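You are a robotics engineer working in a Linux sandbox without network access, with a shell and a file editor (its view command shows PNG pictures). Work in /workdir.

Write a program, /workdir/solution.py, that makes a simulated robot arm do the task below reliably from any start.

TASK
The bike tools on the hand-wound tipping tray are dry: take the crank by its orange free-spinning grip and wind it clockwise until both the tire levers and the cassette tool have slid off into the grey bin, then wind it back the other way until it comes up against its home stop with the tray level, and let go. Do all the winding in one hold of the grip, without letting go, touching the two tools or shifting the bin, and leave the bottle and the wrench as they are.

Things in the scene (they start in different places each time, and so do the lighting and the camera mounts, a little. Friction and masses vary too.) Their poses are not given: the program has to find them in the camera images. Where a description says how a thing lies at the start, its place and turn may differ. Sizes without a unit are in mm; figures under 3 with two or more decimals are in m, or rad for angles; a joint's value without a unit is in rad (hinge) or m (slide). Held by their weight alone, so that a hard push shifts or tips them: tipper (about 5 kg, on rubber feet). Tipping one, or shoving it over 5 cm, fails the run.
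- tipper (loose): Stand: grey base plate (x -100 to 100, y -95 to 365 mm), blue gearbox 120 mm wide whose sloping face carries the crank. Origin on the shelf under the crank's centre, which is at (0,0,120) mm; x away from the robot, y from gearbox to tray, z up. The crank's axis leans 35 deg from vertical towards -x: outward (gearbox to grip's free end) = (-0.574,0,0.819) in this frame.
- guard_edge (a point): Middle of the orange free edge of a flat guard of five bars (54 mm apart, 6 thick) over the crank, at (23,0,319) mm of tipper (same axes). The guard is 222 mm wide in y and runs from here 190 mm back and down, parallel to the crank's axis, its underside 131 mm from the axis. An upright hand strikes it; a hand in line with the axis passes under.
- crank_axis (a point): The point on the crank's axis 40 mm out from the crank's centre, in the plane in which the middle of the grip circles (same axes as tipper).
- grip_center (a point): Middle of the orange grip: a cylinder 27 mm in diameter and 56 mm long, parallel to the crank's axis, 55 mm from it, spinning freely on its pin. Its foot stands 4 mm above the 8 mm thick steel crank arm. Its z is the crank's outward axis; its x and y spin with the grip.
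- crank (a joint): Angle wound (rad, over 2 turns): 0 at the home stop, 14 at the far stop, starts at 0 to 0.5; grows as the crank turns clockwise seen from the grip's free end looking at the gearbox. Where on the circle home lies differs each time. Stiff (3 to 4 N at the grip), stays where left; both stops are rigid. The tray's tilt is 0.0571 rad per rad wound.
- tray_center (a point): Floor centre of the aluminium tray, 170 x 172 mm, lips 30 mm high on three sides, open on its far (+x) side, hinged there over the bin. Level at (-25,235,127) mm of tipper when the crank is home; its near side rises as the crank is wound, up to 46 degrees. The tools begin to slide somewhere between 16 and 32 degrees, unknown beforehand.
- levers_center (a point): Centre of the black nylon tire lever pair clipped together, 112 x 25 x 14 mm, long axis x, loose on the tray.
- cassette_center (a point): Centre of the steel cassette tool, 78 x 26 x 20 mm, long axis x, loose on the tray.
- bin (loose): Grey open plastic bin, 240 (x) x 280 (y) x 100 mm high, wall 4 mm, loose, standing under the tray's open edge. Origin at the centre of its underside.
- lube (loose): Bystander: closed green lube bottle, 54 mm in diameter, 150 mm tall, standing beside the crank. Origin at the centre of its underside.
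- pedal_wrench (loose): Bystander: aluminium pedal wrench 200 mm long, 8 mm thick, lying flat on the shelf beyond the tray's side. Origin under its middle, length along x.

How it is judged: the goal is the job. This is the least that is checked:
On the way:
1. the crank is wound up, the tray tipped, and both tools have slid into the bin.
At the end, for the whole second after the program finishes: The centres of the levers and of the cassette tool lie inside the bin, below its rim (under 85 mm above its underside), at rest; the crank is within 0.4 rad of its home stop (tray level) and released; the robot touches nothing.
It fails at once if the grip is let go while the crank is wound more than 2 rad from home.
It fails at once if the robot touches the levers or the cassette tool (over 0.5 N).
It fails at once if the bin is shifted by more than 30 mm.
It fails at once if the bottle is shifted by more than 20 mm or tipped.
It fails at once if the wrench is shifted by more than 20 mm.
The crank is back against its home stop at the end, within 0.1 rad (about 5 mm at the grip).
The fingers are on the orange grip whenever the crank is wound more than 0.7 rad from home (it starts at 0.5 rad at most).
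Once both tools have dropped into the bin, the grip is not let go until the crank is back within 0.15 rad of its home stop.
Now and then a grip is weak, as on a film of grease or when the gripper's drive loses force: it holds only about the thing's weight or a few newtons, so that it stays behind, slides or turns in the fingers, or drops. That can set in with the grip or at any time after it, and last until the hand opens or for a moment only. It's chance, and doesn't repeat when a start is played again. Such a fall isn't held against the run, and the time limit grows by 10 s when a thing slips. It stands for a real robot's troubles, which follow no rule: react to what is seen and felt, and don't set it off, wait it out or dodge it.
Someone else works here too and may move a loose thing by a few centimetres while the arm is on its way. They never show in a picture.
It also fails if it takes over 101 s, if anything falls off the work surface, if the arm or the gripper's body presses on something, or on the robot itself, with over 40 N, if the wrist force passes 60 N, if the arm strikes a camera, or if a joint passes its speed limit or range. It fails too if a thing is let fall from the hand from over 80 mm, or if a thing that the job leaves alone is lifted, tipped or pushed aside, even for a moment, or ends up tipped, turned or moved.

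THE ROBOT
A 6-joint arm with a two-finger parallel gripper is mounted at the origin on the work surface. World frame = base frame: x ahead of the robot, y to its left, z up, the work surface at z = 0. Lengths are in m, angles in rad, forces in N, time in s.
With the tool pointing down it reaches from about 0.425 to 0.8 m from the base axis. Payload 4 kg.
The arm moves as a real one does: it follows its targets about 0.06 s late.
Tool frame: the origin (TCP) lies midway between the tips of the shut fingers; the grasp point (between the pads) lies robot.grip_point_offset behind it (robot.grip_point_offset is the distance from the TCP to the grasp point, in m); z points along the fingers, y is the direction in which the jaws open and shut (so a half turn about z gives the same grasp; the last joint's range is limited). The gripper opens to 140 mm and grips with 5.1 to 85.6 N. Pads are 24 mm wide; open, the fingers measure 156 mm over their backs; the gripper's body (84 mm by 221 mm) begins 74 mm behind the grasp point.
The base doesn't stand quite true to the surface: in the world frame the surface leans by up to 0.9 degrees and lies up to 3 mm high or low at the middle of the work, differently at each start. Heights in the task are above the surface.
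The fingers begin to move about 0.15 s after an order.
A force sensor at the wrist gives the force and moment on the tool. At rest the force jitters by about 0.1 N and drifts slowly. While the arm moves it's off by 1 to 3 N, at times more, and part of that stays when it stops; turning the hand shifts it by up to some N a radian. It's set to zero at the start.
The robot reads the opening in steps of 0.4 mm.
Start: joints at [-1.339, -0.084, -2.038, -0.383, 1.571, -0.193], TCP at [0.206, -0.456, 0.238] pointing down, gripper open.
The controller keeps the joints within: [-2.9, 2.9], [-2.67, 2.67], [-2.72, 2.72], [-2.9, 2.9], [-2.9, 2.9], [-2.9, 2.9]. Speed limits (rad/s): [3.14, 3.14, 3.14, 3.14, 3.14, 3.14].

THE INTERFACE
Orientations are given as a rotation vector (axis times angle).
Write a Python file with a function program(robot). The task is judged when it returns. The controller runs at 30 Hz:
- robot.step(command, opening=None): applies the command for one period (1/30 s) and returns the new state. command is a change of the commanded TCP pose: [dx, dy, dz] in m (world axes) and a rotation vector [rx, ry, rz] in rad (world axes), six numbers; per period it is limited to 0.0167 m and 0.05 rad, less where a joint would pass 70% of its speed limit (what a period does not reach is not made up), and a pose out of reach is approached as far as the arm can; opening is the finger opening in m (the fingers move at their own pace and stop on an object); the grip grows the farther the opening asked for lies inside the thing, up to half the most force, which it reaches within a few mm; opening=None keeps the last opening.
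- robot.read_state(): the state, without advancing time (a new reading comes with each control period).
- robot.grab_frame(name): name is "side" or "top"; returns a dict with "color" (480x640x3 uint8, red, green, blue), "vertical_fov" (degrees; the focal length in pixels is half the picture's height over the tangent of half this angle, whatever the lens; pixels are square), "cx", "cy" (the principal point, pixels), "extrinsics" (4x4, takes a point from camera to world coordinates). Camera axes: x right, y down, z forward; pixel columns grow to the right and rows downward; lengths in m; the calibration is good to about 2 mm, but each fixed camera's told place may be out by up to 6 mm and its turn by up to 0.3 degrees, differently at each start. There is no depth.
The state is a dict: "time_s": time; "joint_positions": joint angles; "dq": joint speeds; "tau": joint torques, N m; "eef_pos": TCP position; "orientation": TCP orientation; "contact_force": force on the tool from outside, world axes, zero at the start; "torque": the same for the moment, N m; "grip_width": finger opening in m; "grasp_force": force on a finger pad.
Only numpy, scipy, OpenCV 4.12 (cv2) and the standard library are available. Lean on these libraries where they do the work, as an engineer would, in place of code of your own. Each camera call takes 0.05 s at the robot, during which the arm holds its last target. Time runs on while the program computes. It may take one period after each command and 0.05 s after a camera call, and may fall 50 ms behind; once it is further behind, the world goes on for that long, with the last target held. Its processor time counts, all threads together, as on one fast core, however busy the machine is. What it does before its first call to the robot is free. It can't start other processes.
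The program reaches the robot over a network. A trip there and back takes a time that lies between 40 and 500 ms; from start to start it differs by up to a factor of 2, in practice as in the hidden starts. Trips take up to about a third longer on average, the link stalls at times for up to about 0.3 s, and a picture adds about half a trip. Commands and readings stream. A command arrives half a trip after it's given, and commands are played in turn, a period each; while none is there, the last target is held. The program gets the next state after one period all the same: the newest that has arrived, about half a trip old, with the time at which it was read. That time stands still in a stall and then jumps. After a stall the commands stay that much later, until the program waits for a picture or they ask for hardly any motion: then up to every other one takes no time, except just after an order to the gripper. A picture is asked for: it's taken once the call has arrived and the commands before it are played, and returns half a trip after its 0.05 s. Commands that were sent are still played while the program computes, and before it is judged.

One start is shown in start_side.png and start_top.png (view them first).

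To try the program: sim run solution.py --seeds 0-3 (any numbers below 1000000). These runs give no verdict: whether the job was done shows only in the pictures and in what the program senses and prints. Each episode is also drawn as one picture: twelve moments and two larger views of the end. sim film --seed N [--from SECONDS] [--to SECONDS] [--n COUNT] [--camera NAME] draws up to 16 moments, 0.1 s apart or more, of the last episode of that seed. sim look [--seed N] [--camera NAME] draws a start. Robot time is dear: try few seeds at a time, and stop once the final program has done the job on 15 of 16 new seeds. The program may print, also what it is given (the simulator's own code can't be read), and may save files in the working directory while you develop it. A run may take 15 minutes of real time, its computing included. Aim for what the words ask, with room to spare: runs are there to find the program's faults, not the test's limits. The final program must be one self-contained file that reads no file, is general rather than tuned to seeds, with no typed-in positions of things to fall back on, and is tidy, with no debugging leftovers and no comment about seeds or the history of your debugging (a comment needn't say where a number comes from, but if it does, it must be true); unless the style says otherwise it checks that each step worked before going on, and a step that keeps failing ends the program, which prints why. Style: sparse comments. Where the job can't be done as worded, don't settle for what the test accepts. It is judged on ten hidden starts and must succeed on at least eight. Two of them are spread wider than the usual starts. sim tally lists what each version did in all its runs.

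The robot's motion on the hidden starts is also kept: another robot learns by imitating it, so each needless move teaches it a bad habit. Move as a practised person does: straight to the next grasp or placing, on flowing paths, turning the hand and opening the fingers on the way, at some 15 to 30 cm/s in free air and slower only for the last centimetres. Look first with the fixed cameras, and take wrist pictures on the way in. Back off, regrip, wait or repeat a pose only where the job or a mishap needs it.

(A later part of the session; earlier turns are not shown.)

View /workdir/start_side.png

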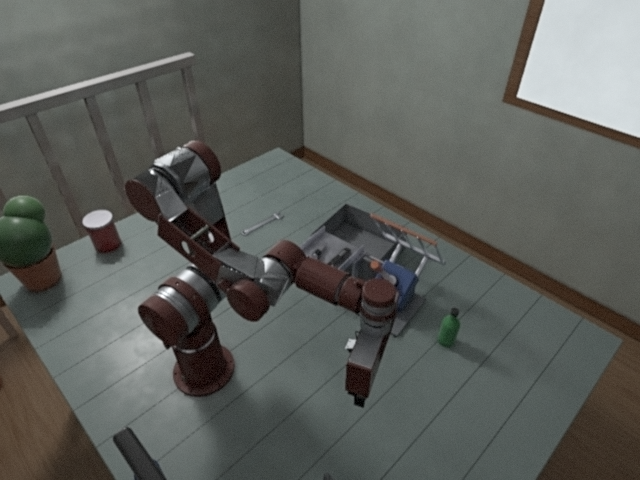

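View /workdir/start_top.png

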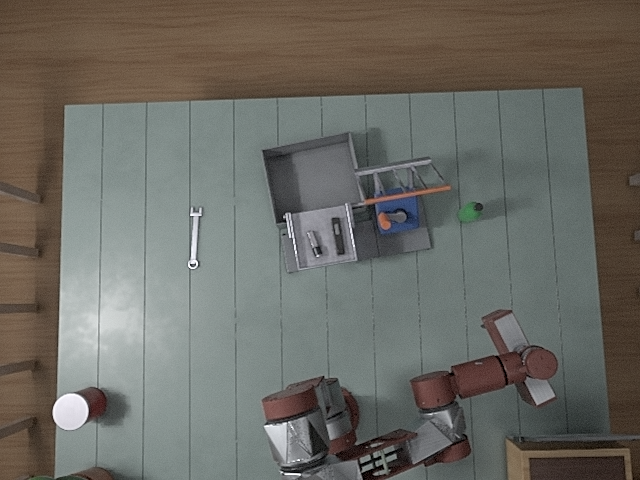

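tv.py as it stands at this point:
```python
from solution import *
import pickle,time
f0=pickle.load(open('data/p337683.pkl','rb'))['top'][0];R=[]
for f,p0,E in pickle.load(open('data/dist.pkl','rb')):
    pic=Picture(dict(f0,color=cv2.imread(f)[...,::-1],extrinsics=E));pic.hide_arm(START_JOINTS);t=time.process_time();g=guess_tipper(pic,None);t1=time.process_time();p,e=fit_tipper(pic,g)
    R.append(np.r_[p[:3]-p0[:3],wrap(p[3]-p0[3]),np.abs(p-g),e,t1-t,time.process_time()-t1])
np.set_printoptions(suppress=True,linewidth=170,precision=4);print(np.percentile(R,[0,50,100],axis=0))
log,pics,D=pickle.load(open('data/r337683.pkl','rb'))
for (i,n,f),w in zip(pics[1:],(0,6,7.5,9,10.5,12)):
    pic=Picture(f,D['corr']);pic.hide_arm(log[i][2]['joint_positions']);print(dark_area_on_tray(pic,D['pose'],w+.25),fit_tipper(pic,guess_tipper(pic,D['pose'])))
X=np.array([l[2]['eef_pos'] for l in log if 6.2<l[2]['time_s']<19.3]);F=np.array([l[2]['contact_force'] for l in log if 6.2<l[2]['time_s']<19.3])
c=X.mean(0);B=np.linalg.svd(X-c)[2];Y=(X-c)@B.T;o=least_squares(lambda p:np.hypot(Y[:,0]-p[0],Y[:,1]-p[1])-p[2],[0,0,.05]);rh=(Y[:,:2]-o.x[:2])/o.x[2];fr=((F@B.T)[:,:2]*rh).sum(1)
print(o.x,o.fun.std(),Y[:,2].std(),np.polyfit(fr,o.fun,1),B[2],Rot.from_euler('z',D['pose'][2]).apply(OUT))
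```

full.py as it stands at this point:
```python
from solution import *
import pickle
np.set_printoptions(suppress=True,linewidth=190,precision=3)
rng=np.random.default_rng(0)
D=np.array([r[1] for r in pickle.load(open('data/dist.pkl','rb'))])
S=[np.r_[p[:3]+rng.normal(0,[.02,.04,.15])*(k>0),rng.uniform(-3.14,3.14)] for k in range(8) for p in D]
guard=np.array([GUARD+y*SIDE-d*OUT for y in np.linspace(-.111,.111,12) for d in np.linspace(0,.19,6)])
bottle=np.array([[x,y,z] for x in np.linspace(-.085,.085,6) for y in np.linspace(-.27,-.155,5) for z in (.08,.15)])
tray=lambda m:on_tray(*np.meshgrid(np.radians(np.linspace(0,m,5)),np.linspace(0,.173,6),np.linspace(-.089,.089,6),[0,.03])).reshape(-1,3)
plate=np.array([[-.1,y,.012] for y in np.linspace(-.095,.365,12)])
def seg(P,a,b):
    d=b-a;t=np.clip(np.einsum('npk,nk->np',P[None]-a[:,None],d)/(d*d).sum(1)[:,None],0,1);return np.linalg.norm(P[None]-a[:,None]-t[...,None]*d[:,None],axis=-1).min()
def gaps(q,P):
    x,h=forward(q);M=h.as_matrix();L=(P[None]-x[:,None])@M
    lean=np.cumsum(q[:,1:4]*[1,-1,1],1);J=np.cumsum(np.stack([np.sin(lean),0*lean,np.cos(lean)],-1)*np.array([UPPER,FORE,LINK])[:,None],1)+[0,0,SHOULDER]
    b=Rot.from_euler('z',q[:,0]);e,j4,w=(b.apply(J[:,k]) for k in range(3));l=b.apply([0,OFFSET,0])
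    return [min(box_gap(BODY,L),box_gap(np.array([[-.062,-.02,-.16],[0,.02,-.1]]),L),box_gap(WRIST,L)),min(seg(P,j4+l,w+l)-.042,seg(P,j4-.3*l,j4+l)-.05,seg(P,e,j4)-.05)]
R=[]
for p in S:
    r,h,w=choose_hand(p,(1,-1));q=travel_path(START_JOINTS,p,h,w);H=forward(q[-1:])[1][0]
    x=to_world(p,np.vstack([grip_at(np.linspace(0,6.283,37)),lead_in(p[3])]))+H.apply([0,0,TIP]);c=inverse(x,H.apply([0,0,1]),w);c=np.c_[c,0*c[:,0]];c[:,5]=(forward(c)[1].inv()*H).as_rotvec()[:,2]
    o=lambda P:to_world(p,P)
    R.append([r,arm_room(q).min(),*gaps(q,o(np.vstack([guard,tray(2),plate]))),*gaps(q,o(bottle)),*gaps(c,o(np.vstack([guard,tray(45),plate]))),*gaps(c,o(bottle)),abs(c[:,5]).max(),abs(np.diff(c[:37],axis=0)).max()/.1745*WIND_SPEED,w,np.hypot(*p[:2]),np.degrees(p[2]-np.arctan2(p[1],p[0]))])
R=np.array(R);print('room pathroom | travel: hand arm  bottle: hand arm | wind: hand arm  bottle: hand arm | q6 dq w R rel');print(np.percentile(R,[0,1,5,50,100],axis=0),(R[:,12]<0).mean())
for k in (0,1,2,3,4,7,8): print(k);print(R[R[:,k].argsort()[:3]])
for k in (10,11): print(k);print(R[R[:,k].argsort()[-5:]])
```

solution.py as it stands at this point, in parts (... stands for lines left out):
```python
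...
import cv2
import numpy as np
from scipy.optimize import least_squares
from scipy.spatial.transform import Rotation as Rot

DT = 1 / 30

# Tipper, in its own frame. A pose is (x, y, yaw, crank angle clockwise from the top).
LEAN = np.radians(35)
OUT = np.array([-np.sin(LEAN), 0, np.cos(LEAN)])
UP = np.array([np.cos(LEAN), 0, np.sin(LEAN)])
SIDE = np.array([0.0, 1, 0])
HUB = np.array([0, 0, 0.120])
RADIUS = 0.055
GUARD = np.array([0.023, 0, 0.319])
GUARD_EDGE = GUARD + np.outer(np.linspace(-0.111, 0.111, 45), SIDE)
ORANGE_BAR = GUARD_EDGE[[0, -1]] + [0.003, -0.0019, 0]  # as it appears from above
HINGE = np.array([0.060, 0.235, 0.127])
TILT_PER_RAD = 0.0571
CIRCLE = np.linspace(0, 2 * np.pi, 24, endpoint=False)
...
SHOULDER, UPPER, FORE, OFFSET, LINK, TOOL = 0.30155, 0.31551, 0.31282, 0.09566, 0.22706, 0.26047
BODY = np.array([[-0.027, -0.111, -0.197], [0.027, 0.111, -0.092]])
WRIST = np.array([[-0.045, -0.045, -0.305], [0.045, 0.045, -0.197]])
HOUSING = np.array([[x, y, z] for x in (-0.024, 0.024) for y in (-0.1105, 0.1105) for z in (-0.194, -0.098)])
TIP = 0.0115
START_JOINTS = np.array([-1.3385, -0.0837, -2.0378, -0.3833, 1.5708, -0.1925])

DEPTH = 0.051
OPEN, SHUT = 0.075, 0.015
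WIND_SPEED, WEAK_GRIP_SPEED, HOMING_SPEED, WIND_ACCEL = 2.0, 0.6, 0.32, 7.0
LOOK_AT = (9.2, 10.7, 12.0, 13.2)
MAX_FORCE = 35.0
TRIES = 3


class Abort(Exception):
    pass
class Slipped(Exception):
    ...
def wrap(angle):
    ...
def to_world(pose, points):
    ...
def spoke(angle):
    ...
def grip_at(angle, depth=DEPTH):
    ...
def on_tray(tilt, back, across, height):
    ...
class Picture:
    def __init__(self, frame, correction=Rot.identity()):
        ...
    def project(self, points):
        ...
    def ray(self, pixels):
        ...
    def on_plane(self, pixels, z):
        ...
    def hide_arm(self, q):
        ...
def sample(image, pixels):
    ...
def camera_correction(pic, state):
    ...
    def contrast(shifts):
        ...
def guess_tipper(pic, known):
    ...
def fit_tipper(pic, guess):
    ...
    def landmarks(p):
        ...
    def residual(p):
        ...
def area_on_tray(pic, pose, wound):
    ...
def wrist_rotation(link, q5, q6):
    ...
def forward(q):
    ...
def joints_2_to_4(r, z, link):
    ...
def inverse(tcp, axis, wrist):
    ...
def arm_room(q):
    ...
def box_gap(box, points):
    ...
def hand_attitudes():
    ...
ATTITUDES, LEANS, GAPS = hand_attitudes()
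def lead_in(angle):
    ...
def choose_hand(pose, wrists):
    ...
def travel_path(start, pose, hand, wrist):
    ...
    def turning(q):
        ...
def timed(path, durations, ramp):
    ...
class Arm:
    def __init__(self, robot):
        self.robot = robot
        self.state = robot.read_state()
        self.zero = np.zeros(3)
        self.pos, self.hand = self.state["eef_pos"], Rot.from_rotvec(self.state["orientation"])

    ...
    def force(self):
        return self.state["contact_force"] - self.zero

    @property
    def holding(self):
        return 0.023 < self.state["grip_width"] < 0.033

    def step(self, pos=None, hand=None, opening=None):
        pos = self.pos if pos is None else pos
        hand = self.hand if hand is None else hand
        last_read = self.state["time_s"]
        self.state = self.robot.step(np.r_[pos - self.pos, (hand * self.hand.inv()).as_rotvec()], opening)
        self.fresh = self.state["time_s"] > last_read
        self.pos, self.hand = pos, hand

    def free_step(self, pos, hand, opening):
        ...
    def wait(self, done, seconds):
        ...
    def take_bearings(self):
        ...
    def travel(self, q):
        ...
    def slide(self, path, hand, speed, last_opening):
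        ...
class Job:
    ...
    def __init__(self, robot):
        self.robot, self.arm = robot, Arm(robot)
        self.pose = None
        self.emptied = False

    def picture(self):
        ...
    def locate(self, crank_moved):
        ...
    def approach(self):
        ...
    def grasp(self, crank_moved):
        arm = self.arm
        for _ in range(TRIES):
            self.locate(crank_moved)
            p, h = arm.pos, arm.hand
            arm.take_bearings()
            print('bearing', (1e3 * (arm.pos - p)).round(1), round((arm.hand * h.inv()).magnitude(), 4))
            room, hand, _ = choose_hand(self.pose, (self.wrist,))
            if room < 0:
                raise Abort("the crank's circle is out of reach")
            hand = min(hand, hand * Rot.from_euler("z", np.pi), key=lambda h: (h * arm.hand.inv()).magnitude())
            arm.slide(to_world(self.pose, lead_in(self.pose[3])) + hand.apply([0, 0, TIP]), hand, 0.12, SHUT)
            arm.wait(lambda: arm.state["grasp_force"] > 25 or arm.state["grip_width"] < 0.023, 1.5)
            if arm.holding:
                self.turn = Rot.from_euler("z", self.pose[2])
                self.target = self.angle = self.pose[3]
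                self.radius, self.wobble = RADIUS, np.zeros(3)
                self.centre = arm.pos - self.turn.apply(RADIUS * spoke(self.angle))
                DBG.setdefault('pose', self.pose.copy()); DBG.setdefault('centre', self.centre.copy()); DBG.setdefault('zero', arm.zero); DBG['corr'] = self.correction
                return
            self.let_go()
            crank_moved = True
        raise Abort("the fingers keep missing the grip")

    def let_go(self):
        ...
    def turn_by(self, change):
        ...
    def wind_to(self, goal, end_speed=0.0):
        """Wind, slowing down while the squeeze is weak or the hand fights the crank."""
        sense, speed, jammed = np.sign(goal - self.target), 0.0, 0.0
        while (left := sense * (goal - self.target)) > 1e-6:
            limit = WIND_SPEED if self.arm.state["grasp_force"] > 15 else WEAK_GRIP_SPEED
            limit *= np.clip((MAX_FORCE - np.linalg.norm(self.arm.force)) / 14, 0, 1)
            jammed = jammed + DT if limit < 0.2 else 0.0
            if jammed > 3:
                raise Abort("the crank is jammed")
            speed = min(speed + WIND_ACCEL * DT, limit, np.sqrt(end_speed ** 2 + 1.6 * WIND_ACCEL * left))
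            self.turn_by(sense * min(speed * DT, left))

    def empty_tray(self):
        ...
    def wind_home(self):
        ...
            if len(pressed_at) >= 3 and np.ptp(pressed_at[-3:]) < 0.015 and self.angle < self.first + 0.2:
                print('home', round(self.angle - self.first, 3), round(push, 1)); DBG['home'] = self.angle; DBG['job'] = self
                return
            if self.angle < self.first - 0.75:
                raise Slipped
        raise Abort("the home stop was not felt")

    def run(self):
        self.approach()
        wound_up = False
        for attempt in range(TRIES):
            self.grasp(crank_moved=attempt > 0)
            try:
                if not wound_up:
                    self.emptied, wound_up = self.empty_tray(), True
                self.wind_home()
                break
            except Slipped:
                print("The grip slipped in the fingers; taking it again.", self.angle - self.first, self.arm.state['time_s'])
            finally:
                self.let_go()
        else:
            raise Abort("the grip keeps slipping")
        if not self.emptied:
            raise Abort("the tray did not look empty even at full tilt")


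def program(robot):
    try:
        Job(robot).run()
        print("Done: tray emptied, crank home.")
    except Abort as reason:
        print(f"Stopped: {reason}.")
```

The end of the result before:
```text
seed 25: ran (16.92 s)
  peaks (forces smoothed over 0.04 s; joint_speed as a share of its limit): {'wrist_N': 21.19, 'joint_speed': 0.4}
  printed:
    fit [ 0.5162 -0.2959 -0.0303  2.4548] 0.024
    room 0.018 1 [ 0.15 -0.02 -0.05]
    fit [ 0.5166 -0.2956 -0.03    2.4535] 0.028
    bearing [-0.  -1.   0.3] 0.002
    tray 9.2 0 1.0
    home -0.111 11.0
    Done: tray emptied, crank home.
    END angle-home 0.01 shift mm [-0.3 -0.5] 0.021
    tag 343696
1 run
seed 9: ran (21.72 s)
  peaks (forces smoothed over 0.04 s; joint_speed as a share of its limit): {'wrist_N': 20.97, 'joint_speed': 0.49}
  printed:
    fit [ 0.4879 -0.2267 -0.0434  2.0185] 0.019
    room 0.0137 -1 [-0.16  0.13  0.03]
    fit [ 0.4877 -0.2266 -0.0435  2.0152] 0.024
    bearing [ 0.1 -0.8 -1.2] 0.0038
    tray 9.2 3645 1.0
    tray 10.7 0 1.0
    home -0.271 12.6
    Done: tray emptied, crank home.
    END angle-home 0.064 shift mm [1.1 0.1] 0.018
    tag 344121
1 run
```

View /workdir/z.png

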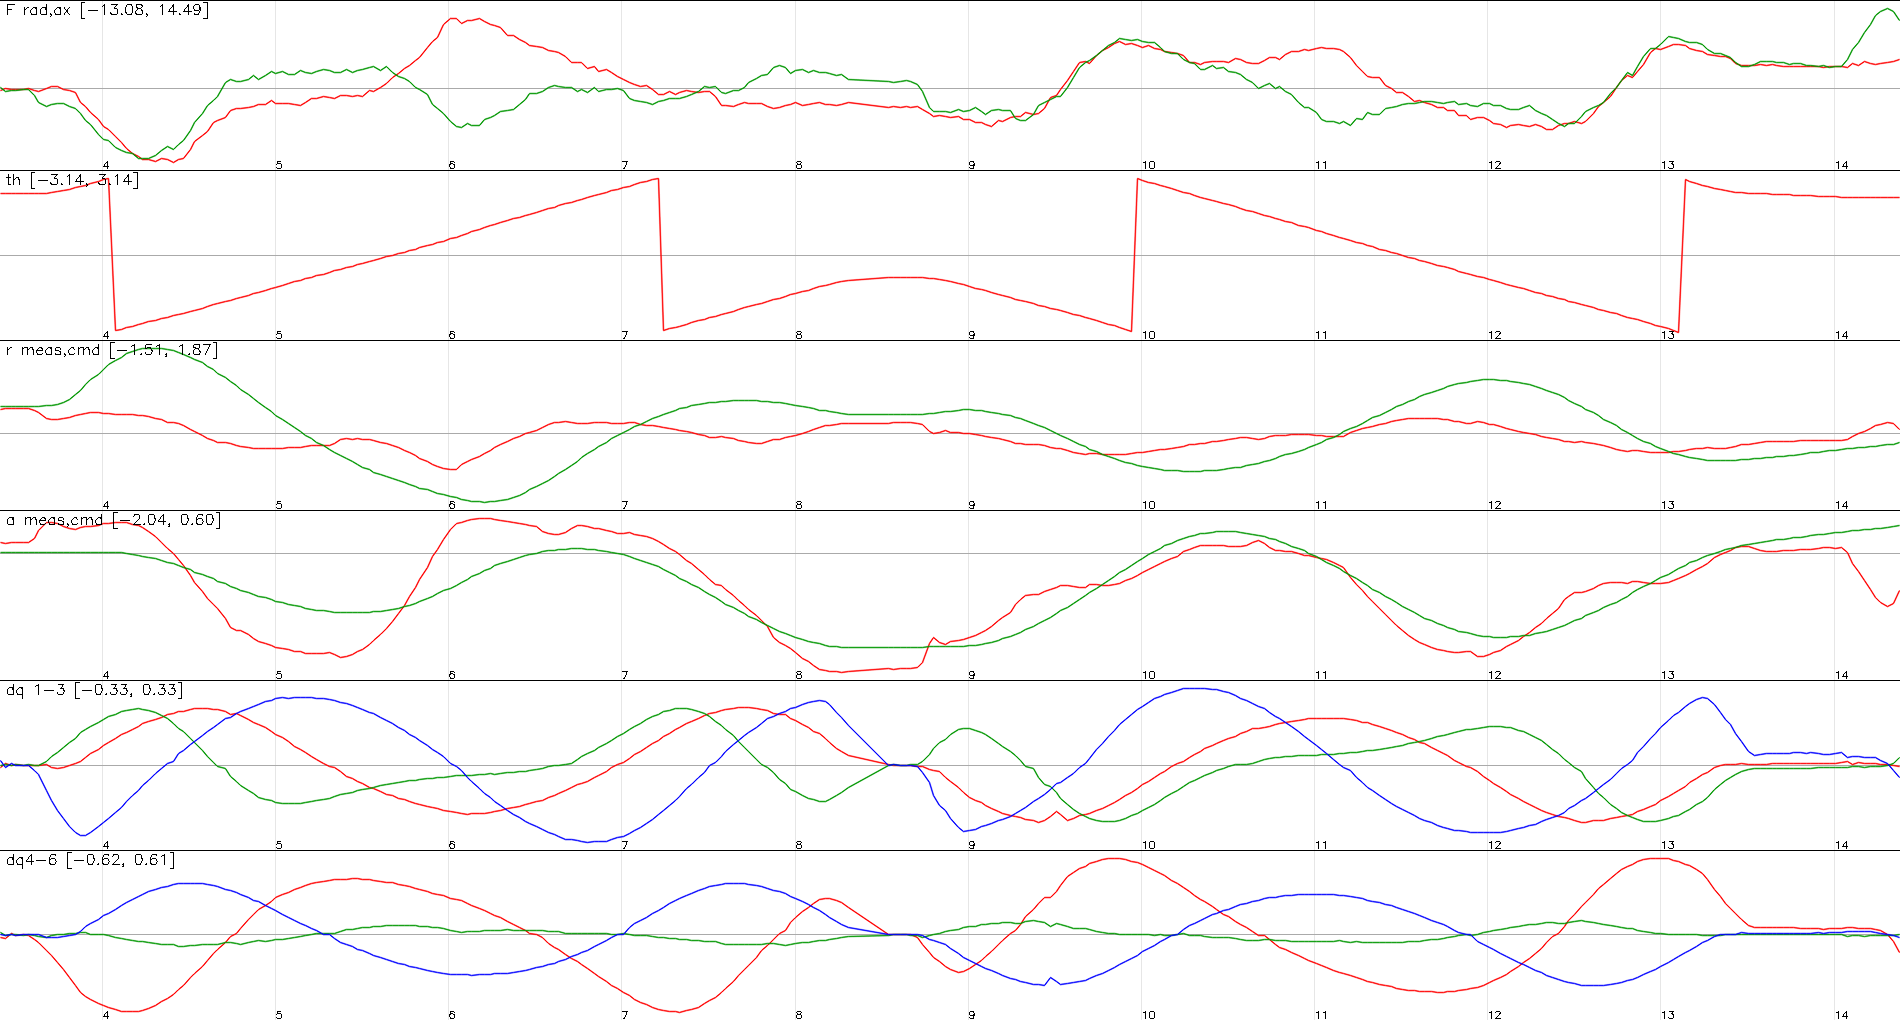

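```bash
cd /workdir; cp solution.py solution_dbg.txt; python - <<'E'
import re
s=open('solution.py').read()
def rep(a,b):
    global s
    assert s.count(a)==1,a
    s=s.replace(a,b)
s=''.join(l for l in s.splitlines(True) if not re.match(r"\s*(DBG|print\('|p, h = arm.pos)",l))
rep('''print("The grip slipped in the fingers; taking it again.", self.angle - self.first, self.arm.state['time_s'])''','print("The grip slipped in the fingers; taking it again.")')
rep('''            arm.wait(lambda: arm.state["grasp_force"] > 25 or arm.state["grip_width"] < 0.023, 1.5)
            if arm.holding:
''','''            arm.wait(lambda: arm.firm or arm.state["grip_width"] < 0.023, 1.5)
            if arm.holding and arm.firm:
''')
rep('''self.arm.state["grasp_force"] > 15 else''','self.arm.firm else')
rep('''    def step(self, pos=None''','''    @property
    def firm(self):
        return self.state["grasp_force"] > 20

    def step(self, pos=None''')
rep('"the fingers keep missing the grip"','"the fingers get no firm hold of the grip"')
rep("        self.zero = np.zeros(3)\n","        self.zero, self.fresh = np.zeros(3), True\n")
rep("""        self.pose = None
        self.emptied = False
""","""        self.pose = None
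""")
a=s.index("    def run(self)");b=s.index("def program")
s=s[:a]+'''    def run(self):
        self.approach()
        emptied = None
        for attempt in range(TRIES):
            self.grasp(crank_moved=attempt > 0)
            try:
                if emptied is None:
                    emptied = self.empty_tray()
                self.wind_home()
                break
            except Slipped:
                print("The grip slipped in the fingers.")
            finally:
                self.let_go()
        else:
            raise Abort("the grip keeps slipping")
        if not emptied:
            raise Abort("the tray did not look empty even at full tilt")


'''+s[b:]
rep("""# Tipper, in its own frame.""","""# Tipper, in its own frame.""")
rep('''DEPTH = 0.051
''','''DEPTH = 0.051  # of the grasp, out along the crank's axis
''')
rep("LOOK_AT = (9.2, 10.7, 12.0, 13.2)","LOOK_AT = (9.2, 10.7, 12.0, 13.2)  # rad wound")
open('solution.py','w').write(s)
E
cat solution.py; grep -n "DBG\|seed" solution.py
```

```text
"""Wind the tipping tray up until the tools slide into the bin, then wind it home."""
import cv2
import numpy as np
from scipy.optimize import least_squares
from scipy.spatial.transform import Rotation as Rot

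DT = 1 / 30

# Tipper, in its own frame. A pose is (x, y, yaw, crank angle clockwise from the top).
LEAN = np.radians(35)
OUT = np.array([-np.sin(LEAN), 0, np.cos(LEAN)])
UP = np.array([np.cos(LEAN), 0, np.sin(LEAN)])
SIDE = np.array([0.0, 1, 0])
HUB = np.array([0, 0, 0.120])
RADIUS = 0.055
GUARD = np.array([0.023, 0, 0.319])
GUARD_EDGE = GUARD + np.outer(np.linspace(-0.111, 0.111, 45), SIDE)
ORANGE_BAR = GUARD_EDGE[[0, -1]] + [0.003, -0.0019, 0]  # as it appears from above
HINGE = np.array([0.060, 0.235, 0.127])
TILT_PER_RAD = 0.0571
CIRCLE = np.linspace(0, 2 * np.pi, 24, endpoint=False)

# Arm links, and the hand's parts as boxes in the tool frame.
SHOULDER, UPPER, FORE, OFFSET, LINK, TOOL = 0.30155, 0.31551, 0.31282, 0.09566, 0.22706, 0.26047
BODY = np.array([[-0.027, -0.111, -0.197], [0.027, 0.111, -0.092]])
WRIST = np.array([[-0.045, -0.045, -0.305], [0.045, 0.045, -0.197]])
HOUSING = np.array([[x, y, z] for x in (-0.024, 0.024) for y in (-0.1105, 0.1105) for z in (-0.194, -0.098)])
TIP = 0.0115
START_JOINTS = np.array([-1.3385, -0.0837, -2.0378, -0.3833, 1.5708, -0.1925])

DEPTH = 0.051  # of the grasp, out along the crank's axis
OPEN, SHUT = 0.075, 0.015
WIND_SPEED, WEAK_GRIP_SPEED, HOMING_SPEED, WIND_ACCEL = 2.0, 0.6, 0.32, 7.0
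LOOK_AT = (9.2, 10.7, 12.0, 13.2)  # rad wound
MAX_FORCE = 35.0
TRIES = 3


class Abort(Exception):
    pass


class Slipped(Exception):
    pass


def wrap(angle):
    return (angle + np.pi) % (2 * np.pi) - np.pi


def to_world(pose, points):
    c, s = np.cos(pose[2]), np.sin(pose[2])
    return points @ np.array([[c, s, 0], [-s, c, 0], [0, 0, 1]]) + [pose[0], pose[1], 0]


def spoke(angle):
    angle = np.asarray(angle)[..., None]
    return np.cos(angle) * UP - np.sin(angle) * SIDE


def grip_at(angle, depth=DEPTH):
    return HUB + RADIUS * spoke(angle) + np.multiply.outer(depth, OUT)


def on_tray(tilt, back, across, height):
    c, s = np.cos(tilt), np.sin(tilt)
    return HINGE + np.stack(np.broadcast_arrays(height * s - back * c, across, back * s + height * c), -1)


# ---------------------------------------------------------------- vision

class Picture:
    def __init__(self, frame, correction=Rot.identity()):
        self.rgb = frame["color"].astype(np.float32)
        self.pos = frame["extrinsics"][:3, 3]
        self.rot = frame["extrinsics"][:3, :3] @ correction.as_matrix()
        self.focal = self.rgb.shape[0] / 2 / np.tan(np.radians(frame["vertical_fov"]) / 2)
        self.centre = np.array([frame["cx"], frame["cy"]])
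        self.redness = self.rgb[..., 0] - self.rgb[..., 1]
        self.hidden = np.zeros(self.redness.shape, np.uint8)

    def project(self, points):
        p = (points - self.pos) @ self.rot
        return p[..., :2] / p[..., 2:] * self.focal + self.centre

    def ray(self, pixels):
        return np.c_[(pixels - self.centre) / self.focal, np.ones(len(pixels))]

    def on_plane(self, pixels, z):
        ray = self.ray(pixels) @ self.rot.T
        return self.pos + ray * (z - self.pos[2]) / ray[:, 2:]

    def hide_arm(self, q):
        (tcp,), (hand,) = forward(q[None])
        cv2.fillConvexPoly(self.hidden, cv2.convexHull(self.project(tcp + hand.apply(HOUSING * [1.3, 1.06, 1])).astype(np.int32)), 1)
        lean = np.cumsum(q[1:4] * [1, -1, 1])
        base = Rot.from_euler("z", q[0])
        links = np.c_[np.sin(lean), np.zeros(3), np.cos(lean)] * [[UPPER], [FORE], [LINK]]
        elbow, joint4, wrist = base.apply(np.cumsum(links, axis=0) + [0, 0, SHOULDER])
        left = base.apply([0, OFFSET, 0])
        for a, b, radius in ((elbow, elbow + 1.3 * left, 0.07), (elbow, joint4, 0.055), (joint4 - 0.2 * left, joint4 + left, 0.055),
                             (joint4 + left, wrist + left, 0.045), (tcp - hand.apply([0, 0, 0.16]), tcp - hand.apply([0, 0, 0.28]), 0.045)):
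            width = 2 * radius * self.focal / (self.pos[2] - max(a[2], b[2]))
            cv2.line(self.hidden, *self.project(np.array([a, b])).astype(int), 1, int(width))


def sample(image, pixels):
    return cv2.remap(image, np.atleast_2d(pixels[..., 0]).astype(np.float32),
                     np.atleast_2d(pixels[..., 1]).astype(np.float32), cv2.INTER_LINEAR)


def camera_correction(pic, state):
    """The turn of the camera that lays the hand's known outline on its picture."""
    hand = Rot.from_rotvec(state["orientation"])
    corners = pic.project(hand.apply(HOUSING) + state["eef_pos"])
    hull = cv2.convexHull(corners.astype(np.float32))[:, 0]
    middle, points, normals = corners.mean(0), [], []
    length = pic.project(state["eef_pos"] + hand.apply([0, 0.1, -0.146])) - middle
    for a, b in zip(hull, np.roll(hull, -1, 0)):
        size = np.linalg.norm(b - a)
        for p in np.linspace(a, b, int(size) + 2)[1:-1]:
            if abs((p - middle) @ length) > 0.6 * length @ length:
                points.append(p)
                normals.append([(b - a)[1] / size, (a - b)[0] / size])
    points, normals = np.array(points), np.array(normals)
    greenness = cv2.GaussianBlur(-pic.redness / (pic.rgb[..., 1] + 10), (0, 0), 0.7)
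    level = np.median(sample(greenness, points + 10 * normals))
    table = np.clip(greenness / level, -0.5, 0.8)

    def contrast(shifts):
        at = points + shifts[:, None]
        return (sample(table, at + 2 * normals) - sample(table, at - 1.5 * normals)).mean(1)

    shift = np.zeros(2)
    for step in (1.0, 0.125):
        shifts = shift + step * np.mgrid[-9:10, -9:10].reshape(2, -1).T
        scores = contrast(shifts)
        shift = shifts[scores.argmax()]
    if scores.max() < 0.5:
        return Rot.identity()
    seen, told = pic.ray(np.array([middle + shift, middle]))
    return Rot.align_vectors(told, seen)[0]


def guess_tipper(pic, known):
    """Search round the blue gearbox, or round the last known pose, for the orange guard edge and grip."""
    if known is None:
        blue = np.clip(pic.rgb[..., 2] - np.maximum(pic.rgb[..., 0], pic.rgb[..., 1]), 0, 25)
        peak = cv2.minMaxLoc(cv2.blur(blue, (31, 31)))[3]
        middle, yaws = pic.on_plane(np.array([peak]), HUB[2])[0], np.arange(-1.2, 1.2, 0.04)
    else:
        middle, yaws = known, known[2] + np.arange(-0.4, 0.41, 0.04)
    orange = cv2.GaussianBlur(np.clip(pic.redness, 0, 60), (0, 0), 1.0)
    orange[pic.hidden > 0] = 15
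    cell = 0.004
    x, y = np.mgrid[-20:21, -48:49] * cell
    grid = np.stack([x, y, np.zeros_like(x)], -1)
    options = []
    for yaw in yaws:
        frame = [middle[0], middle[1], yaw]
        seen = sample(orange, pic.project(to_world(frame, grid + ORANGE_BAR.mean(0))))
        _, score, _, (j, i) = cv2.minMaxLoc(cv2.blur(seen, (55, 1), borderType=cv2.BORDER_CONSTANT))
        options.append((score, *to_world(frame, grid[i, j])[:2], yaw))
    pose = max(options)[1:]
    angles = np.linspace(-np.pi, np.pi, 72, endpoint=False)
    tips = pic.project(to_world(pose, grip_at(angles, 0.058)))
    return np.array([*pose, angles[sample(cv2.GaussianBlur(orange, (0, 0), 2.0), tips).argmax()]])


def fit_tipper(pic, guess):
    """Fit the outlines of the guard edge and the grip; returns the pose and the share of orange left unexplained."""
    def landmarks(p):
        # The surface's lean shifts the high guard against the crank by p[4:6].
        return pic.project(to_world(p, np.vstack([ORANGE_BAR + [p[4], p[5], 0], grip_at(p[3], np.array([0.012, 0.068]))])))

    start = np.r_[guess, 0, 0, 1, 1]
    a, b, foot, tip = landmarks(start).round().astype(int)
    mask = cv2.line(np.zeros_like(pic.hidden), a, b, 1, 13)
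    cv2.line(mask, foot, tip, 1, 21)
    v, u = np.nonzero(mask > pic.hidden)
    pixels, seen = np.c_[u, v].astype(float), np.maximum(pic.redness[v, u], 0)
    if np.sum(seen > 20) < 100:
        return guess, 1.0
    seen = np.minimum(seen / np.percentile(seen, 90), 1)

    def residual(p):
        a, b, foot, tip = landmarks(p)
        length = np.linalg.norm(b - a)
        x, y = (b - a) / length
        off = np.abs((pixels - (a + b) / 2) @ [[x, -y], [y, x]])
        bar = np.maximum(off[:, 0] - length / 2, off[:, 1] - length * 0.0063 / 0.222)
        t = np.clip((pixels - foot) @ (tip - foot) / ((tip - foot) @ (tip - foot)), 0, 1)
        grip = np.linalg.norm(pixels - foot - np.outer(t, tip - foot), axis=1) - length * 0.0121 / 0.222
        model = np.maximum(p[6] * (1 - np.tanh(bar / 1.1)), p[7] * (1 - np.tanh(grip / 1.1))) / 2
        return np.r_[model - seen, (p[3:] - start[3:]) * [1, 250, 250, 3, 3]]

    fit = least_squares(residual, start, x_scale=[0.003, 0.003, 0.03, 0.06, 0.003, 0.003, 0.2, 0.2], max_nfev=10, ftol=1e-2)
    return fit.x[:4], np.sum(fit.fun ** 2) / np.sum(seen ** 2)


def area_on_tray(pic, pose, wound):
    """Area in m^2 of whatever stands out from the tray's floor, and the share of the floor in view."""
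    cell = 0.003
    back, across = np.mgrid[0.015:0.142:cell, -0.072:0.073:cell]
    pixels = pic.project(to_world(pose, on_tray(TILT_PER_RAD * wound, back, across, 0.006)))
    floor = np.log(5 + sample(cv2.GaussianBlur(pic.rgb.mean(2), (0, 0), 0.7), pixels))
    in_view = sample(pic.hidden, pixels) == 0
    floor[~in_view] = np.median(floor)
    # The lips' shadows run along whole rows and columns; the tools do not.
    floor -= np.median(floor, axis=0)
    floor -= np.median(floor, axis=1, keepdims=True)
    patches = cv2.morphologyEx(np.uint8(in_view & (np.abs(floor) > 0.22)), cv2.MORPH_OPEN, np.ones((2, 2), np.uint8))
    return patches.sum() * cell ** 2, in_view.mean()


# -------------------------------------------------------------- planning

def wrist_rotation(link, q5, q6):
    return Rot.from_euler("YZ", np.c_[link, q5]) * Rot.from_euler("XZ", np.c_[np.full_like(q6, np.pi / 2), q6 + np.pi / 2])


def forward(q):
    lean = np.cumsum(q[:, 1:4] * [1, -1, 1], axis=1)
    lengths = [UPPER, FORE, LINK]
    wrist = np.c_[np.sin(lean) @ lengths, np.full(len(q), OFFSET), SHOULDER + np.cos(lean) @ lengths]
    base = Rot.from_rotvec(np.outer(q[:, 0], [0, 0, 1]))
    hand = base * wrist_rotation(lean[:, 2], q[:, 4], q[:, 5])
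    return base.apply(wrist) + hand.apply([0, 0, TOOL]), hand


def joints_2_to_4(r, z, link):
    r, z = r - LINK * np.sin(link), z - SHOULDER - LINK * np.cos(link)
    q3 = -np.arccos(np.clip((r * r + z * z - UPPER ** 2 - FORE ** 2) / (2 * UPPER * FORE), -1, 1))
    q2 = np.arctan2(r, z) + np.arctan2(FORE * np.sin(q3), UPPER + FORE * np.cos(q3))
    return q2, q3, link - q2 + q3


def inverse(tcp, axis, wrist):
    """Joints 1 to 5 for fingers along axis; wrist is the sign of joint 5."""
    x, y, z = np.moveaxis(tcp - TOOL * axis, -1, 0)
    r = np.sqrt(np.maximum(x * x + y * y - OFFSET ** 2, 0))
    q1 = np.arctan2(y, x) - np.arctan2(OFFSET, r)
    ahead = axis[..., 0] * np.cos(q1) + axis[..., 1] * np.sin(q1)
    left = axis[..., 1] * np.cos(q1) - axis[..., 0] * np.sin(q1)
    link = np.arctan2(-wrist * axis[..., 2], wrist * ahead) % (2 * np.pi)
    return np.stack([q1, *joints_2_to_4(r, z, link), wrist * np.arccos(-left)], -1)


def arm_room(q):
    """Roughly how far, in m, the arm is from its joint limits, full stretch, the surface and itself."""
    span = np.sqrt(UPPER ** 2 + FORE ** 2 + 2 * UPPER * FORE * np.cos(q[..., 2]))
    r4 = UPPER * np.sin(q[..., 1]) + FORE * np.sin(q[..., 1] - q[..., 2])
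    r5 = r4 + LINK * np.sin(q[..., 1] - q[..., 2] + q[..., 3])
    z4 = SHOULDER + UPPER * np.cos(q[..., 1]) + FORE * np.cos(q[..., 1] - q[..., 2])
    return np.min([span - 0.132, 0.623 - span, z4 - 0.06, r4 - 0.092, r5 - 0.125, 0.15 * (2.8 + q[..., 3]),
                   0.1 * (2.9 - q[..., 3]), 0.1 * (2.9 - np.abs(q[..., 4]))], axis=0)


def box_gap(box, points):
    return np.linalg.norm(points - np.clip(points, *box), axis=-1).min()


def hand_attitudes():
    """Attitudes in the tipper's frame, each with its least gap to guard and tray over a turn.

    In line with the crank's axis the wide gripper body would hit the raised tray, so the hand
    is rolled about that axis and leant back about its jaw axis.
    """
    grid = np.meshgrid(np.radians(np.arange(0, 46, 3)), np.linspace(0.1, 0.173, 16), [-0.089, -0.074], [-0.003, 0.015, 0.03])
    obstacles = np.vstack([on_tray(*grid).reshape(-1, 3), GUARD_EDGE - 0.005 * UP, GUARD_EDGE - 0.005 * UP - 0.02 * OUT])
    angles = np.radians(np.mgrid[-45:-19:2.5, 15:36:2.5].reshape(2, -1).T)
    hands = Rot.from_matrix(np.c_[UP, -SIDE, -OUT]) * Rot.from_euler("ZY", angles)
    from_grip = obstacles - grip_at(CIRCLE)[:, None]
    gaps = [box_gap(BODY, from_grip @ hand - [0, 0, TIP]) for hand in hands.as_matrix()]
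    return hands, angles[:, 1], np.array(gaps)


ATTITUDES, LEANS, GAPS = hand_attitudes()


def lead_in(angle):
    """The last stretch, ending along the grip; it starts higher where the grip is low and near the base."""
    grip = grip_at(angle)
    ready = grip + 0.06 * OUT + max(0, -0.7 * RADIUS * np.cos(angle)) * UP
    u = np.linspace(0, 1, 12)[:, None]
    return (1 - u) ** 2 * ready + 2 * u * (1 - u) * (grip + 0.035 * OUT) + u * u * grip


def choose_hand(pose, wrists):
    """The attitude and wrist side with the most room, preferring the wrist side of the start."""
    hands = Rot.from_euler("z", pose[2]) * ATTITUDES
    axis = hands.apply([0, 0, 1])[:, None]
    tcp = to_world(pose, np.vstack([grip_at(CIRCLE), lead_in(pose[3])])) + TIP * axis
    options = []
    for wrist in wrists:
        room = np.minimum(GAPS, arm_room(inverse(tcp, axis, wrist)).min(1))
        score = np.minimum(room, 0.018) - 0.001 * LEANS + 0.007 * (wrist > 0) * (room > 0.004)
        best = score.argmax()
        options.append((score[best], room[best], hands[best], wrist))
    return max(options, key=lambda option: option[0])[1:]


def travel_path(start, pose, hand, wrist):
    """Joint path to the head of the lead-in. Near the base the wrist has to turn over on the way."""
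    tcp = to_world(pose, lead_in(pose[3])[0]) + hand.apply([0, 0, TIP])
    goal = np.append(inverse(tcp, hand.apply([0, 0, 1]), wrist), 0)
    twist = (forward(goal[None])[1].inv() * hand).as_rotvec()[0, 2]
    u = np.linspace(0, 1, 41)[:, None]
    paths = [start + u * (np.append(goal[:5], q6) - start) for q6 in twist + np.pi * np.array([-1, 0, 1]) if abs(q6) < 2.7]

    def turning(q):
        hands = forward(q)[1]
        return (hands[1:] * hands[:-1].inv()).magnitude().sum()

    q = min(paths, key=turning)
    if wrist * start[4] > 0:
        q[:, 1:2] -= 0.5 * u * (1 - u)
        return q

    link = q[:, 1] - q[:, 2] + q[:, 3]
    in_arm_plane = wrist_rotation(link, q[:, 4], q[:, 5]).as_matrix()
    axis = in_arm_plane[:, :, 2]
    left = OFFSET + TOOL * axis[:, 1]
    origin = forward(start[None])[0]
    guard = to_world(pose, np.vstack([GUARD_EDGE[::4], GUARD_EDGE[::4] - 0.05 * OUT]))
    options = []
    for first in [[-back, 0.04, up] for back in (0.05, 0.15, 0.25) for up in (0.12, 0.22, 0.32)]:
        for second in ([-0.04, 0, 0.06], [0.04, 0, 0.06]):
            path = origin + u * (tcp - origin) + 3 * u * (1 - u) * ((1 - u) * first + u * second)
            r = np.sqrt(np.maximum(path[:, 0] ** 2 + path[:, 1] ** 2 - left ** 2, 0))
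            q[:, 0] = np.arctan2(path[:, 1], path[:, 0]) - np.arctan2(left, r)
            q[:, 1:4] = np.transpose(joints_2_to_4(r - TOOL * axis[:, 0], path[:, 2] - TOOL * axis[:, 2], link))
            local = (guard - path[:, None]) @ Rot.from_rotvec(np.outer(q[:, 0], [0, 0, 1])).as_matrix() @ in_arm_plane
            room = min(box_gap(BODY, local) - 0.025, box_gap(WRIST, local) - 0.025, arm_room(q).min(), 0.018)
            options.append((room - 0.02 * np.linalg.norm(np.diff(path, axis=0), axis=1).sum(), q.copy()))
    return max(options, key=lambda option: option[0])[1]


def timed(path, durations, ramp):
    """Resample a path at the control rate, easing in and out; durations are per segment at full speed."""
    clock = np.r_[0, np.cumsum(durations)]
    t = np.arange(0.5, np.ceil((clock[-1] + ramp) / DT)) * DT
    speed = np.sin(np.pi / 2 * np.clip(np.minimum(t, t[-1] + DT / 2 - t) / ramp, 0, 1)) ** 2
    at = np.cumsum(speed) / speed.sum() * clock[-1]
    return np.transpose([np.interp(at, clock, column) for column in path.T])


# ---------------------------------------------------------------- motion

class Arm:
    def __init__(self, robot):
        self.robot = robot
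        self.state = robot.read_state()
        self.zero, self.fresh = np.zeros(3), True
        self.pos, self.hand = self.state["eef_pos"], Rot.from_rotvec(self.state["orientation"])

    @property
    def force(self):
        return self.state["contact_force"] - self.zero

    @property
    def holding(self):
        return 0.023 < self.state["grip_width"] < 0.033

    @property
    def firm(self):
        return self.state["grasp_force"] > 20

    def step(self, pos=None, hand=None, opening=None):
        pos = self.pos if pos is None else pos
        hand = self.hand if hand is None else hand
        last_read = self.state["time_s"]
        self.state = self.robot.step(np.r_[pos - self.pos, (hand * self.hand.inv()).as_rotvec()], opening)
        self.fresh = self.state["time_s"] > last_read
        self.pos, self.hand = pos, hand

    def free_step(self, pos, hand, opening):
        self.step(pos, hand, opening)
        if np.linalg.norm(self.force) > MAX_FORCE:
            raise Abort("the hand ran into something")

    def wait(self, done, seconds):
        for _ in range(int(seconds / DT)):
            self.step()
            if done():
                return True
        return False

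    def take_bearings(self):
        """Once at rest in free air, take the measured pose as the target and the force as zero."""
        self.wait(lambda: np.abs(self.state["dq"]).max() < 0.03, 1.0)
        self.pos, self.hand = self.state["eef_pos"], Rot.from_rotvec(self.state["orientation"])
        self.zero = self.state["contact_force"]

    def travel(self, q):
        pos, hands = forward(q)
        self.pos, self.hand = pos[0], hands[0]
        durations = np.max([np.linalg.norm(np.diff(pos, axis=0), axis=1) / 0.28,
                            (hands[1:] * hands[:-1].inv()).magnitude() / 1.4,
                            np.abs(np.diff(q, axis=0)).max(1) / 1.8], axis=0)
        for pos, hand in zip(*forward(timed(q, durations, 0.45))):
            self.free_step(pos, hand, OPEN)
            if np.abs(q - self.state["joint_positions"]).max(1).min() > 0.4:
                raise Abort("the arm left its planned path")

    def slide(self, path, hand, speed, last_opening):
        """Follow a path, blending in from the present pose over its first two thirds."""
        blend = np.minimum(np.linspace(0, 1.5, len(path)), 1)[:, None]
        path = path + (1 - blend) * (self.pos - path[0])
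        first, turn = self.hand, (hand * self.hand.inv()).as_rotvec()
        durations = np.maximum(np.linalg.norm(np.diff(path, axis=0), axis=1) / speed, np.diff(blend[:, 0]) * np.linalg.norm(turn) / 0.6)
        rows = timed(np.c_[path, blend], durations, 0.3)
        for i, row in enumerate(rows):
            self.free_step(row[:3], Rot.from_rotvec(row[3] * turn) * first, OPEN if i < len(rows) - 5 else last_opening)


class Job:
    """Crank angles here run on without wrapping, from self.first where the crank was found."""

    def __init__(self, robot):
        self.robot, self.arm = robot, Arm(robot)
        self.pose = None

    def picture(self):
        frame = self.robot.grab_frame("top")
        self.arm.step()
        if self.pose is None:
            self.correction = camera_correction(Picture(frame), self.arm.state)
        pic = Picture(frame, self.correction)
        pic.hide_arm(self.arm.state["joint_positions"])
        return pic

    def locate(self, crank_moved):
        for _ in range(TRIES):
            pic = self.picture()
            guess = guess_tipper(pic, self.pose)
            if self.pose is not None:
                guess[3] = self.pose[3] + crank_moved * wrap(guess[3] - self.pose[3])
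            pose, misfit = fit_tipper(pic, guess)
            if misfit < 0.15:
                self.pose = pose
                return
        raise Abort("the tipper's guard and grip were not found")

    def approach(self):
        self.locate(crank_moved=True)
        self.first = self.pose[3]
        room, hand, self.wrist = choose_hand(self.pose, (1, -1))
        if room < 0:
            raise Abort("the crank's circle is out of reach")
        # At the start the joints sag a little from their targets, and turning the wrist over needs the exact ones.
        q = self.arm.state["joint_positions"]
        self.arm.travel(travel_path(START_JOINTS if np.abs(q - START_JOINTS).max() < 0.02 else q, self.pose, hand, self.wrist))

    def grasp(self, crank_moved):
        arm = self.arm
        for _ in range(TRIES):
            self.locate(crank_moved)
            arm.take_bearings()
            room, hand, _ = choose_hand(self.pose, (self.wrist,))
            if room < 0:
                raise Abort("the crank's circle is out of reach")
            hand = min(hand, hand * Rot.from_euler("z", np.pi), key=lambda h: (h * arm.hand.inv()).magnitude())
            arm.slide(to_world(self.pose, lead_in(self.pose[3])) + hand.apply([0, 0, TIP]), hand, 0.12, SHUT)
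            arm.wait(lambda: arm.firm or arm.state["grip_width"] < 0.023, 1.5)
            if arm.holding and arm.firm:
                self.turn = Rot.from_euler("z", self.pose[2])
                self.target = self.angle = self.pose[3]
                self.radius, self.wobble = RADIUS, np.zeros(3)
                self.centre = arm.pos - self.turn.apply(RADIUS * spoke(self.angle))
                return
            self.let_go()
            crank_moved = True
        raise Abort("the fingers get no firm hold of the grip")

    def let_go(self):
        arm = self.arm
        for pos in np.linspace(arm.pos, arm.state["eef_pos"], 5)[1:]:
            arm.step(pos, opening=OPEN)
        if not arm.wait(lambda: arm.state["grip_width"] > 0.04, 2.0):
            raise Abort("the fingers do not open")
        path = to_world(self.pose, lead_in(self.pose[3])[::-1]) + arm.hand.apply([0, 0, TIP])
        arm.slide(path, arm.hand, 0.15, OPEN)

    def turn_by(self, change):
        """One period of winding. The crank forces the hand onto its circle, so the measured path corrects the circle."""
        arm = self.arm
        self.target += change
        aim = spoke(self.target)
        arm.step(self.centre + self.turn.apply(self.radius * aim + (self.wobble @ aim) * OUT))
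        if not arm.holding:
            raise Slipped
        offset, force = self.turn.apply([arm.state["eef_pos"] - self.centre, arm.force], inverse=True)
        self.angle += wrap(np.arctan2(-offset @ SIDE, offset @ UP) - self.angle)
        self.pose[3] = self.angle
        if arm.fresh:
            radial = spoke(self.angle)
            self.centre += self.turn.apply(0.08 * (offset @ radial - RADIUS) * radial + 3e-6 * (force @ OUT) * OUT)
            self.wobble += 0.4 * abs(change) * (offset @ OUT - self.wobble @ radial) * radial
            self.radius = np.clip(self.radius + 3e-6 * force @ radial, RADIUS - 0.002, RADIUS + 0.002)

    def wind_to(self, goal, end_speed=0.0):
        """Wind, slowing down while the squeeze is weak or the hand fights the crank."""
        sense, speed, jammed = np.sign(goal - self.target), 0.0, 0.0
        while (left := sense * (goal - self.target)) > 1e-6:
            limit = WIND_SPEED if self.arm.firm else WEAK_GRIP_SPEED
            limit *= np.clip((MAX_FORCE - np.linalg.norm(self.arm.force)) / 14, 0, 1)
            jammed = jammed + DT if limit < 0.2 else 0.0
            if jammed > 3:
                raise Abort("the crank is jammed")
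            speed = min(speed + WIND_ACCEL * DT, limit, np.sqrt(end_speed ** 2 + 1.6 * WIND_ACCEL * left))
            self.turn_by(sense * min(speed * DT, left))

    def empty_tray(self):
        for wound in LOOK_AT:
            if self.first + wound < self.target:
                continue
            self.wind_to(self.first + wound)
            area, in_view = area_on_tray(self.picture(), self.pose, wound + 0.25)
            if area < 2.5e-4 and in_view > 0.75:
                return True
        return False

    def wind_home(self):
        if self.target > self.first + 0.05:
            self.wind_to(self.first + 0.05, HOMING_SPEED)
        pressed_at = []
        for t in np.arange(0, 6, DT):
            # The target leads the crank by a bounded angle, which bounds the force on the stop.
            lead = min(self.angle, self.first) - self.target
            self.turn_by(-np.clip(0.085 + 0.01 * t - lead, 0, HOMING_SPEED * DT))
            if not self.arm.fresh:
                continue
            push = self.arm.force @ self.turn.apply(spoke(self.angle + np.pi / 2))
            pressed_at = pressed_at + [self.angle] if push > 7 else []
            if len(pressed_at) >= 3 and np.ptp(pressed_at[-3:]) < 0.015 and self.angle < self.first + 0.2:
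                return
            if self.angle < self.first - 0.75:
                raise Slipped
        raise Abort("the home stop was not felt")

    def run(self):
        self.approach()
        emptied = None
        for attempt in range(TRIES):
            self.grasp(crank_moved=attempt > 0)
            try:
                if emptied is None:
                    emptied = self.empty_tray()
                self.wind_home()
                break
            except Slipped:
                print("The grip slipped in the fingers.")
            finally:
                self.let_go()
        else:
            raise Abort("the grip keeps slipping")
        if not emptied:
            raise Abort("the tray did not look empty even at full tilt")


def program(robot):
    try:
        Job(robot).run()
        print("Done: tray emptied, crank home.")
    except Abort as reason:
        print(f"Stopped: {reason}.")
```

```bash
cd /workdir; python - <<'E'
s=open('solution.py').read()
def rep(a,b):
    global s
    assert s.count(a)==1,a
    s=s.replace(a,b)
rep("abs(q6) < 2.7]","abs(q6) < 2.55]")
rep('''    def take_bearings(self):''','''    def come_to_rest(self):
        self.wait(lambda: np.abs(self.state["dq"]).max() < 0.03, 1.0)

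    def take_bearings(self):''')
rep('''zero."""
        self.wait(lambda: np.abs(self.state["dq"]).max() < 0.03, 1.0)
''','''zero."""
        self.come_to_rest()
''')
rep('''fingers.")
''','''fingers.")
                self.arm.come_to_rest()
''')
open('solution.py','w').write(s)
E
OMP_NUM_THREADS=1 python full.py | head -7; mkdir -p looks2; for s in $(seq 200 259); do p=$(sim look --seed $s --camera top | awk '{print $2}'); mv $p looks2/$s.png; done
sed -i "s#looks/\*#looks2/*#;s#data/dist.pkl#data/dist2.pkl#" dist.py; python dist.py >/dev/null; cat > tv2.py <<'E'
from solution import *
import pickle
f0=pickle.load(open('data/p337683.pkl','rb'))['top'][0];R=[]
for f,p0,E in pickle.load(open('data/dist2.pkl','rb')):
    pic=Picture(dict(f0,color=cv2.imread(f)[...,::-1],extrinsics=E));pic.hide_arm(START_JOINTS);p,e=fit_tipper(pic,guess_tipper(pic,None));r,h,w=choose_hand(p,(1,-1))
    R.append([int(f[7:10]),e,r,w,np.hypot(*p[:2]),np.degrees(p[2]-np.arctan2(p[1],p[0])),*p])
np.set_printoptions(suppress=True,linewidth=170,precision=3);R=np.array(R);print(np.percentile(R,[0,50,100],axis=0));print(R[R[:,2].argsort()[:6]])
E
python tv2.py
```

```bash
cd /workdir; sim run solution.py --seeds 300-307 | tee f1.txt | grep -v "drawn\|printed"
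```

```text
room pathroom | travel: hand arm  bottle: hand arm | wind: hand arm  bottle: hand arm | q6 dq w R rel
[[  0.004   0.007   0.037   0.056   0.057   0.158   0.005   0.111   0.028   0.112   0.183   0.383  -1.      0.431 -44.905]
 [  0.008   0.013   0.043   0.062   0.072   0.162   0.011   0.112   0.028   0.119   0.433   0.403  -1.      0.46  -29.799]
 [  0.012   0.019   0.044   0.07    0.084   0.173   0.018   0.117   0.031   0.13    0.826   0.413  -1.      0.48  -14.419]
 [  0.018   0.035   0.059   0.208   0.114   0.226   0.022   0.142   0.043   0.166   1.86    0.574   1.      0.568  20.362]
 [  0.022   0.093   0.113   0.26    0.159   0.263   0.031   0.17    0.054   0.183   2.738   1.073   1.      0.713  53.735]] 0.4270833333333333
0
[[200.      0.012   0.014  -1.      0.447 -21.674   0.427  -0.289  -0.69   -3.179]
 [229.5     0.017   0.018  -1.      0.558  19.799   0.528  -0.131   0.048  -0.239]
 [259.      0.028   0.019   1.      0.685  47.544   0.681  -0.007   0.732   2.773]]
[[222.      0.02    0.014  -1.      0.52   24.209   0.5    -0.141   0.148  -1.   ]
 [242.      0.013   0.015  -1.      0.447 -21.674   0.427  -0.133  -0.68    0.145]
 [237.      0.019   0.016   1.      0.548  29.221   0.518  -0.177   0.181  -2.518]
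 [200.      0.016   0.018  -1.      0.521   8.712   0.503  -0.138  -0.116   2.186]
 [204.      0.017   0.018   1.      0.62   23.209   0.603  -0.143   0.172   1.771]
 [205.      0.023   0.018  -1.      0.502 -20.683   0.475  -0.162  -0.69   -1.856]]
```

```text
seed 300: ran (21.06 s, 0.07 s of it while the program computed)
  peaks (forces smoothed over 0.04 s; joint_speed as a share of its limit): {'wrist_N': 12.51, 'joint_speed': 0.52}
    Done: tray emptied, crank home.
seed 301: ran (19.77 s)
  peaks (forces smoothed over 0.04 s; joint_speed as a share of its limit): {'wrist_N': 12.64, 'joint_speed': 0.18}
    Done: tray emptied, crank home.
seed 302: ran (20.41 s)
  peaks (forces smoothed over 0.04 s; joint_speed as a share of its limit): {'wrist_N': 16.09, 'joint_speed': 0.49}
    Done: tray emptied, crank home.
seed 303: ran (19.35 s)
  peaks (forces smoothed over 0.04 s; joint_speed as a share of its limit): {'wrist_N': 15.62, 'joint_speed': 0.5}
    Done: tray emptied, crank home.
seed 304: ran (17.56 s)
  peaks (forces smoothed over 0.04 s; joint_speed as a share of its limit): {'wrist_N': 19.03, 'joint_speed': 0.4}
    Done: tray emptied, crank home.
seed 305: ran (19.58 s)
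  peaks (forces smoothed over 0.04 s; joint_speed as a share of its limit): {'wrist_N': 13.65, 'joint_speed': 0.49}
    Done: tray emptied, crank home.
seed 306: ran (19.3 s, 0.06 s of it while the program computed)
  peaks (forces smoothed over 0.04 s; joint_speed as a share of its limit): {'wrist_N': 13.12, 'joint_speed': 0.24}
    Done: tray emptied, crank home.
seed 307: ran (17.27 s, 0.07 s of it while the program computed)
  peaks (forces smoothed over 0.04 s; joint_speed as a share of its limit): {'wrist_N': 22.73, 'joint_speed': 0.3}
    Done: tray emptied, crank home.
8 run
```

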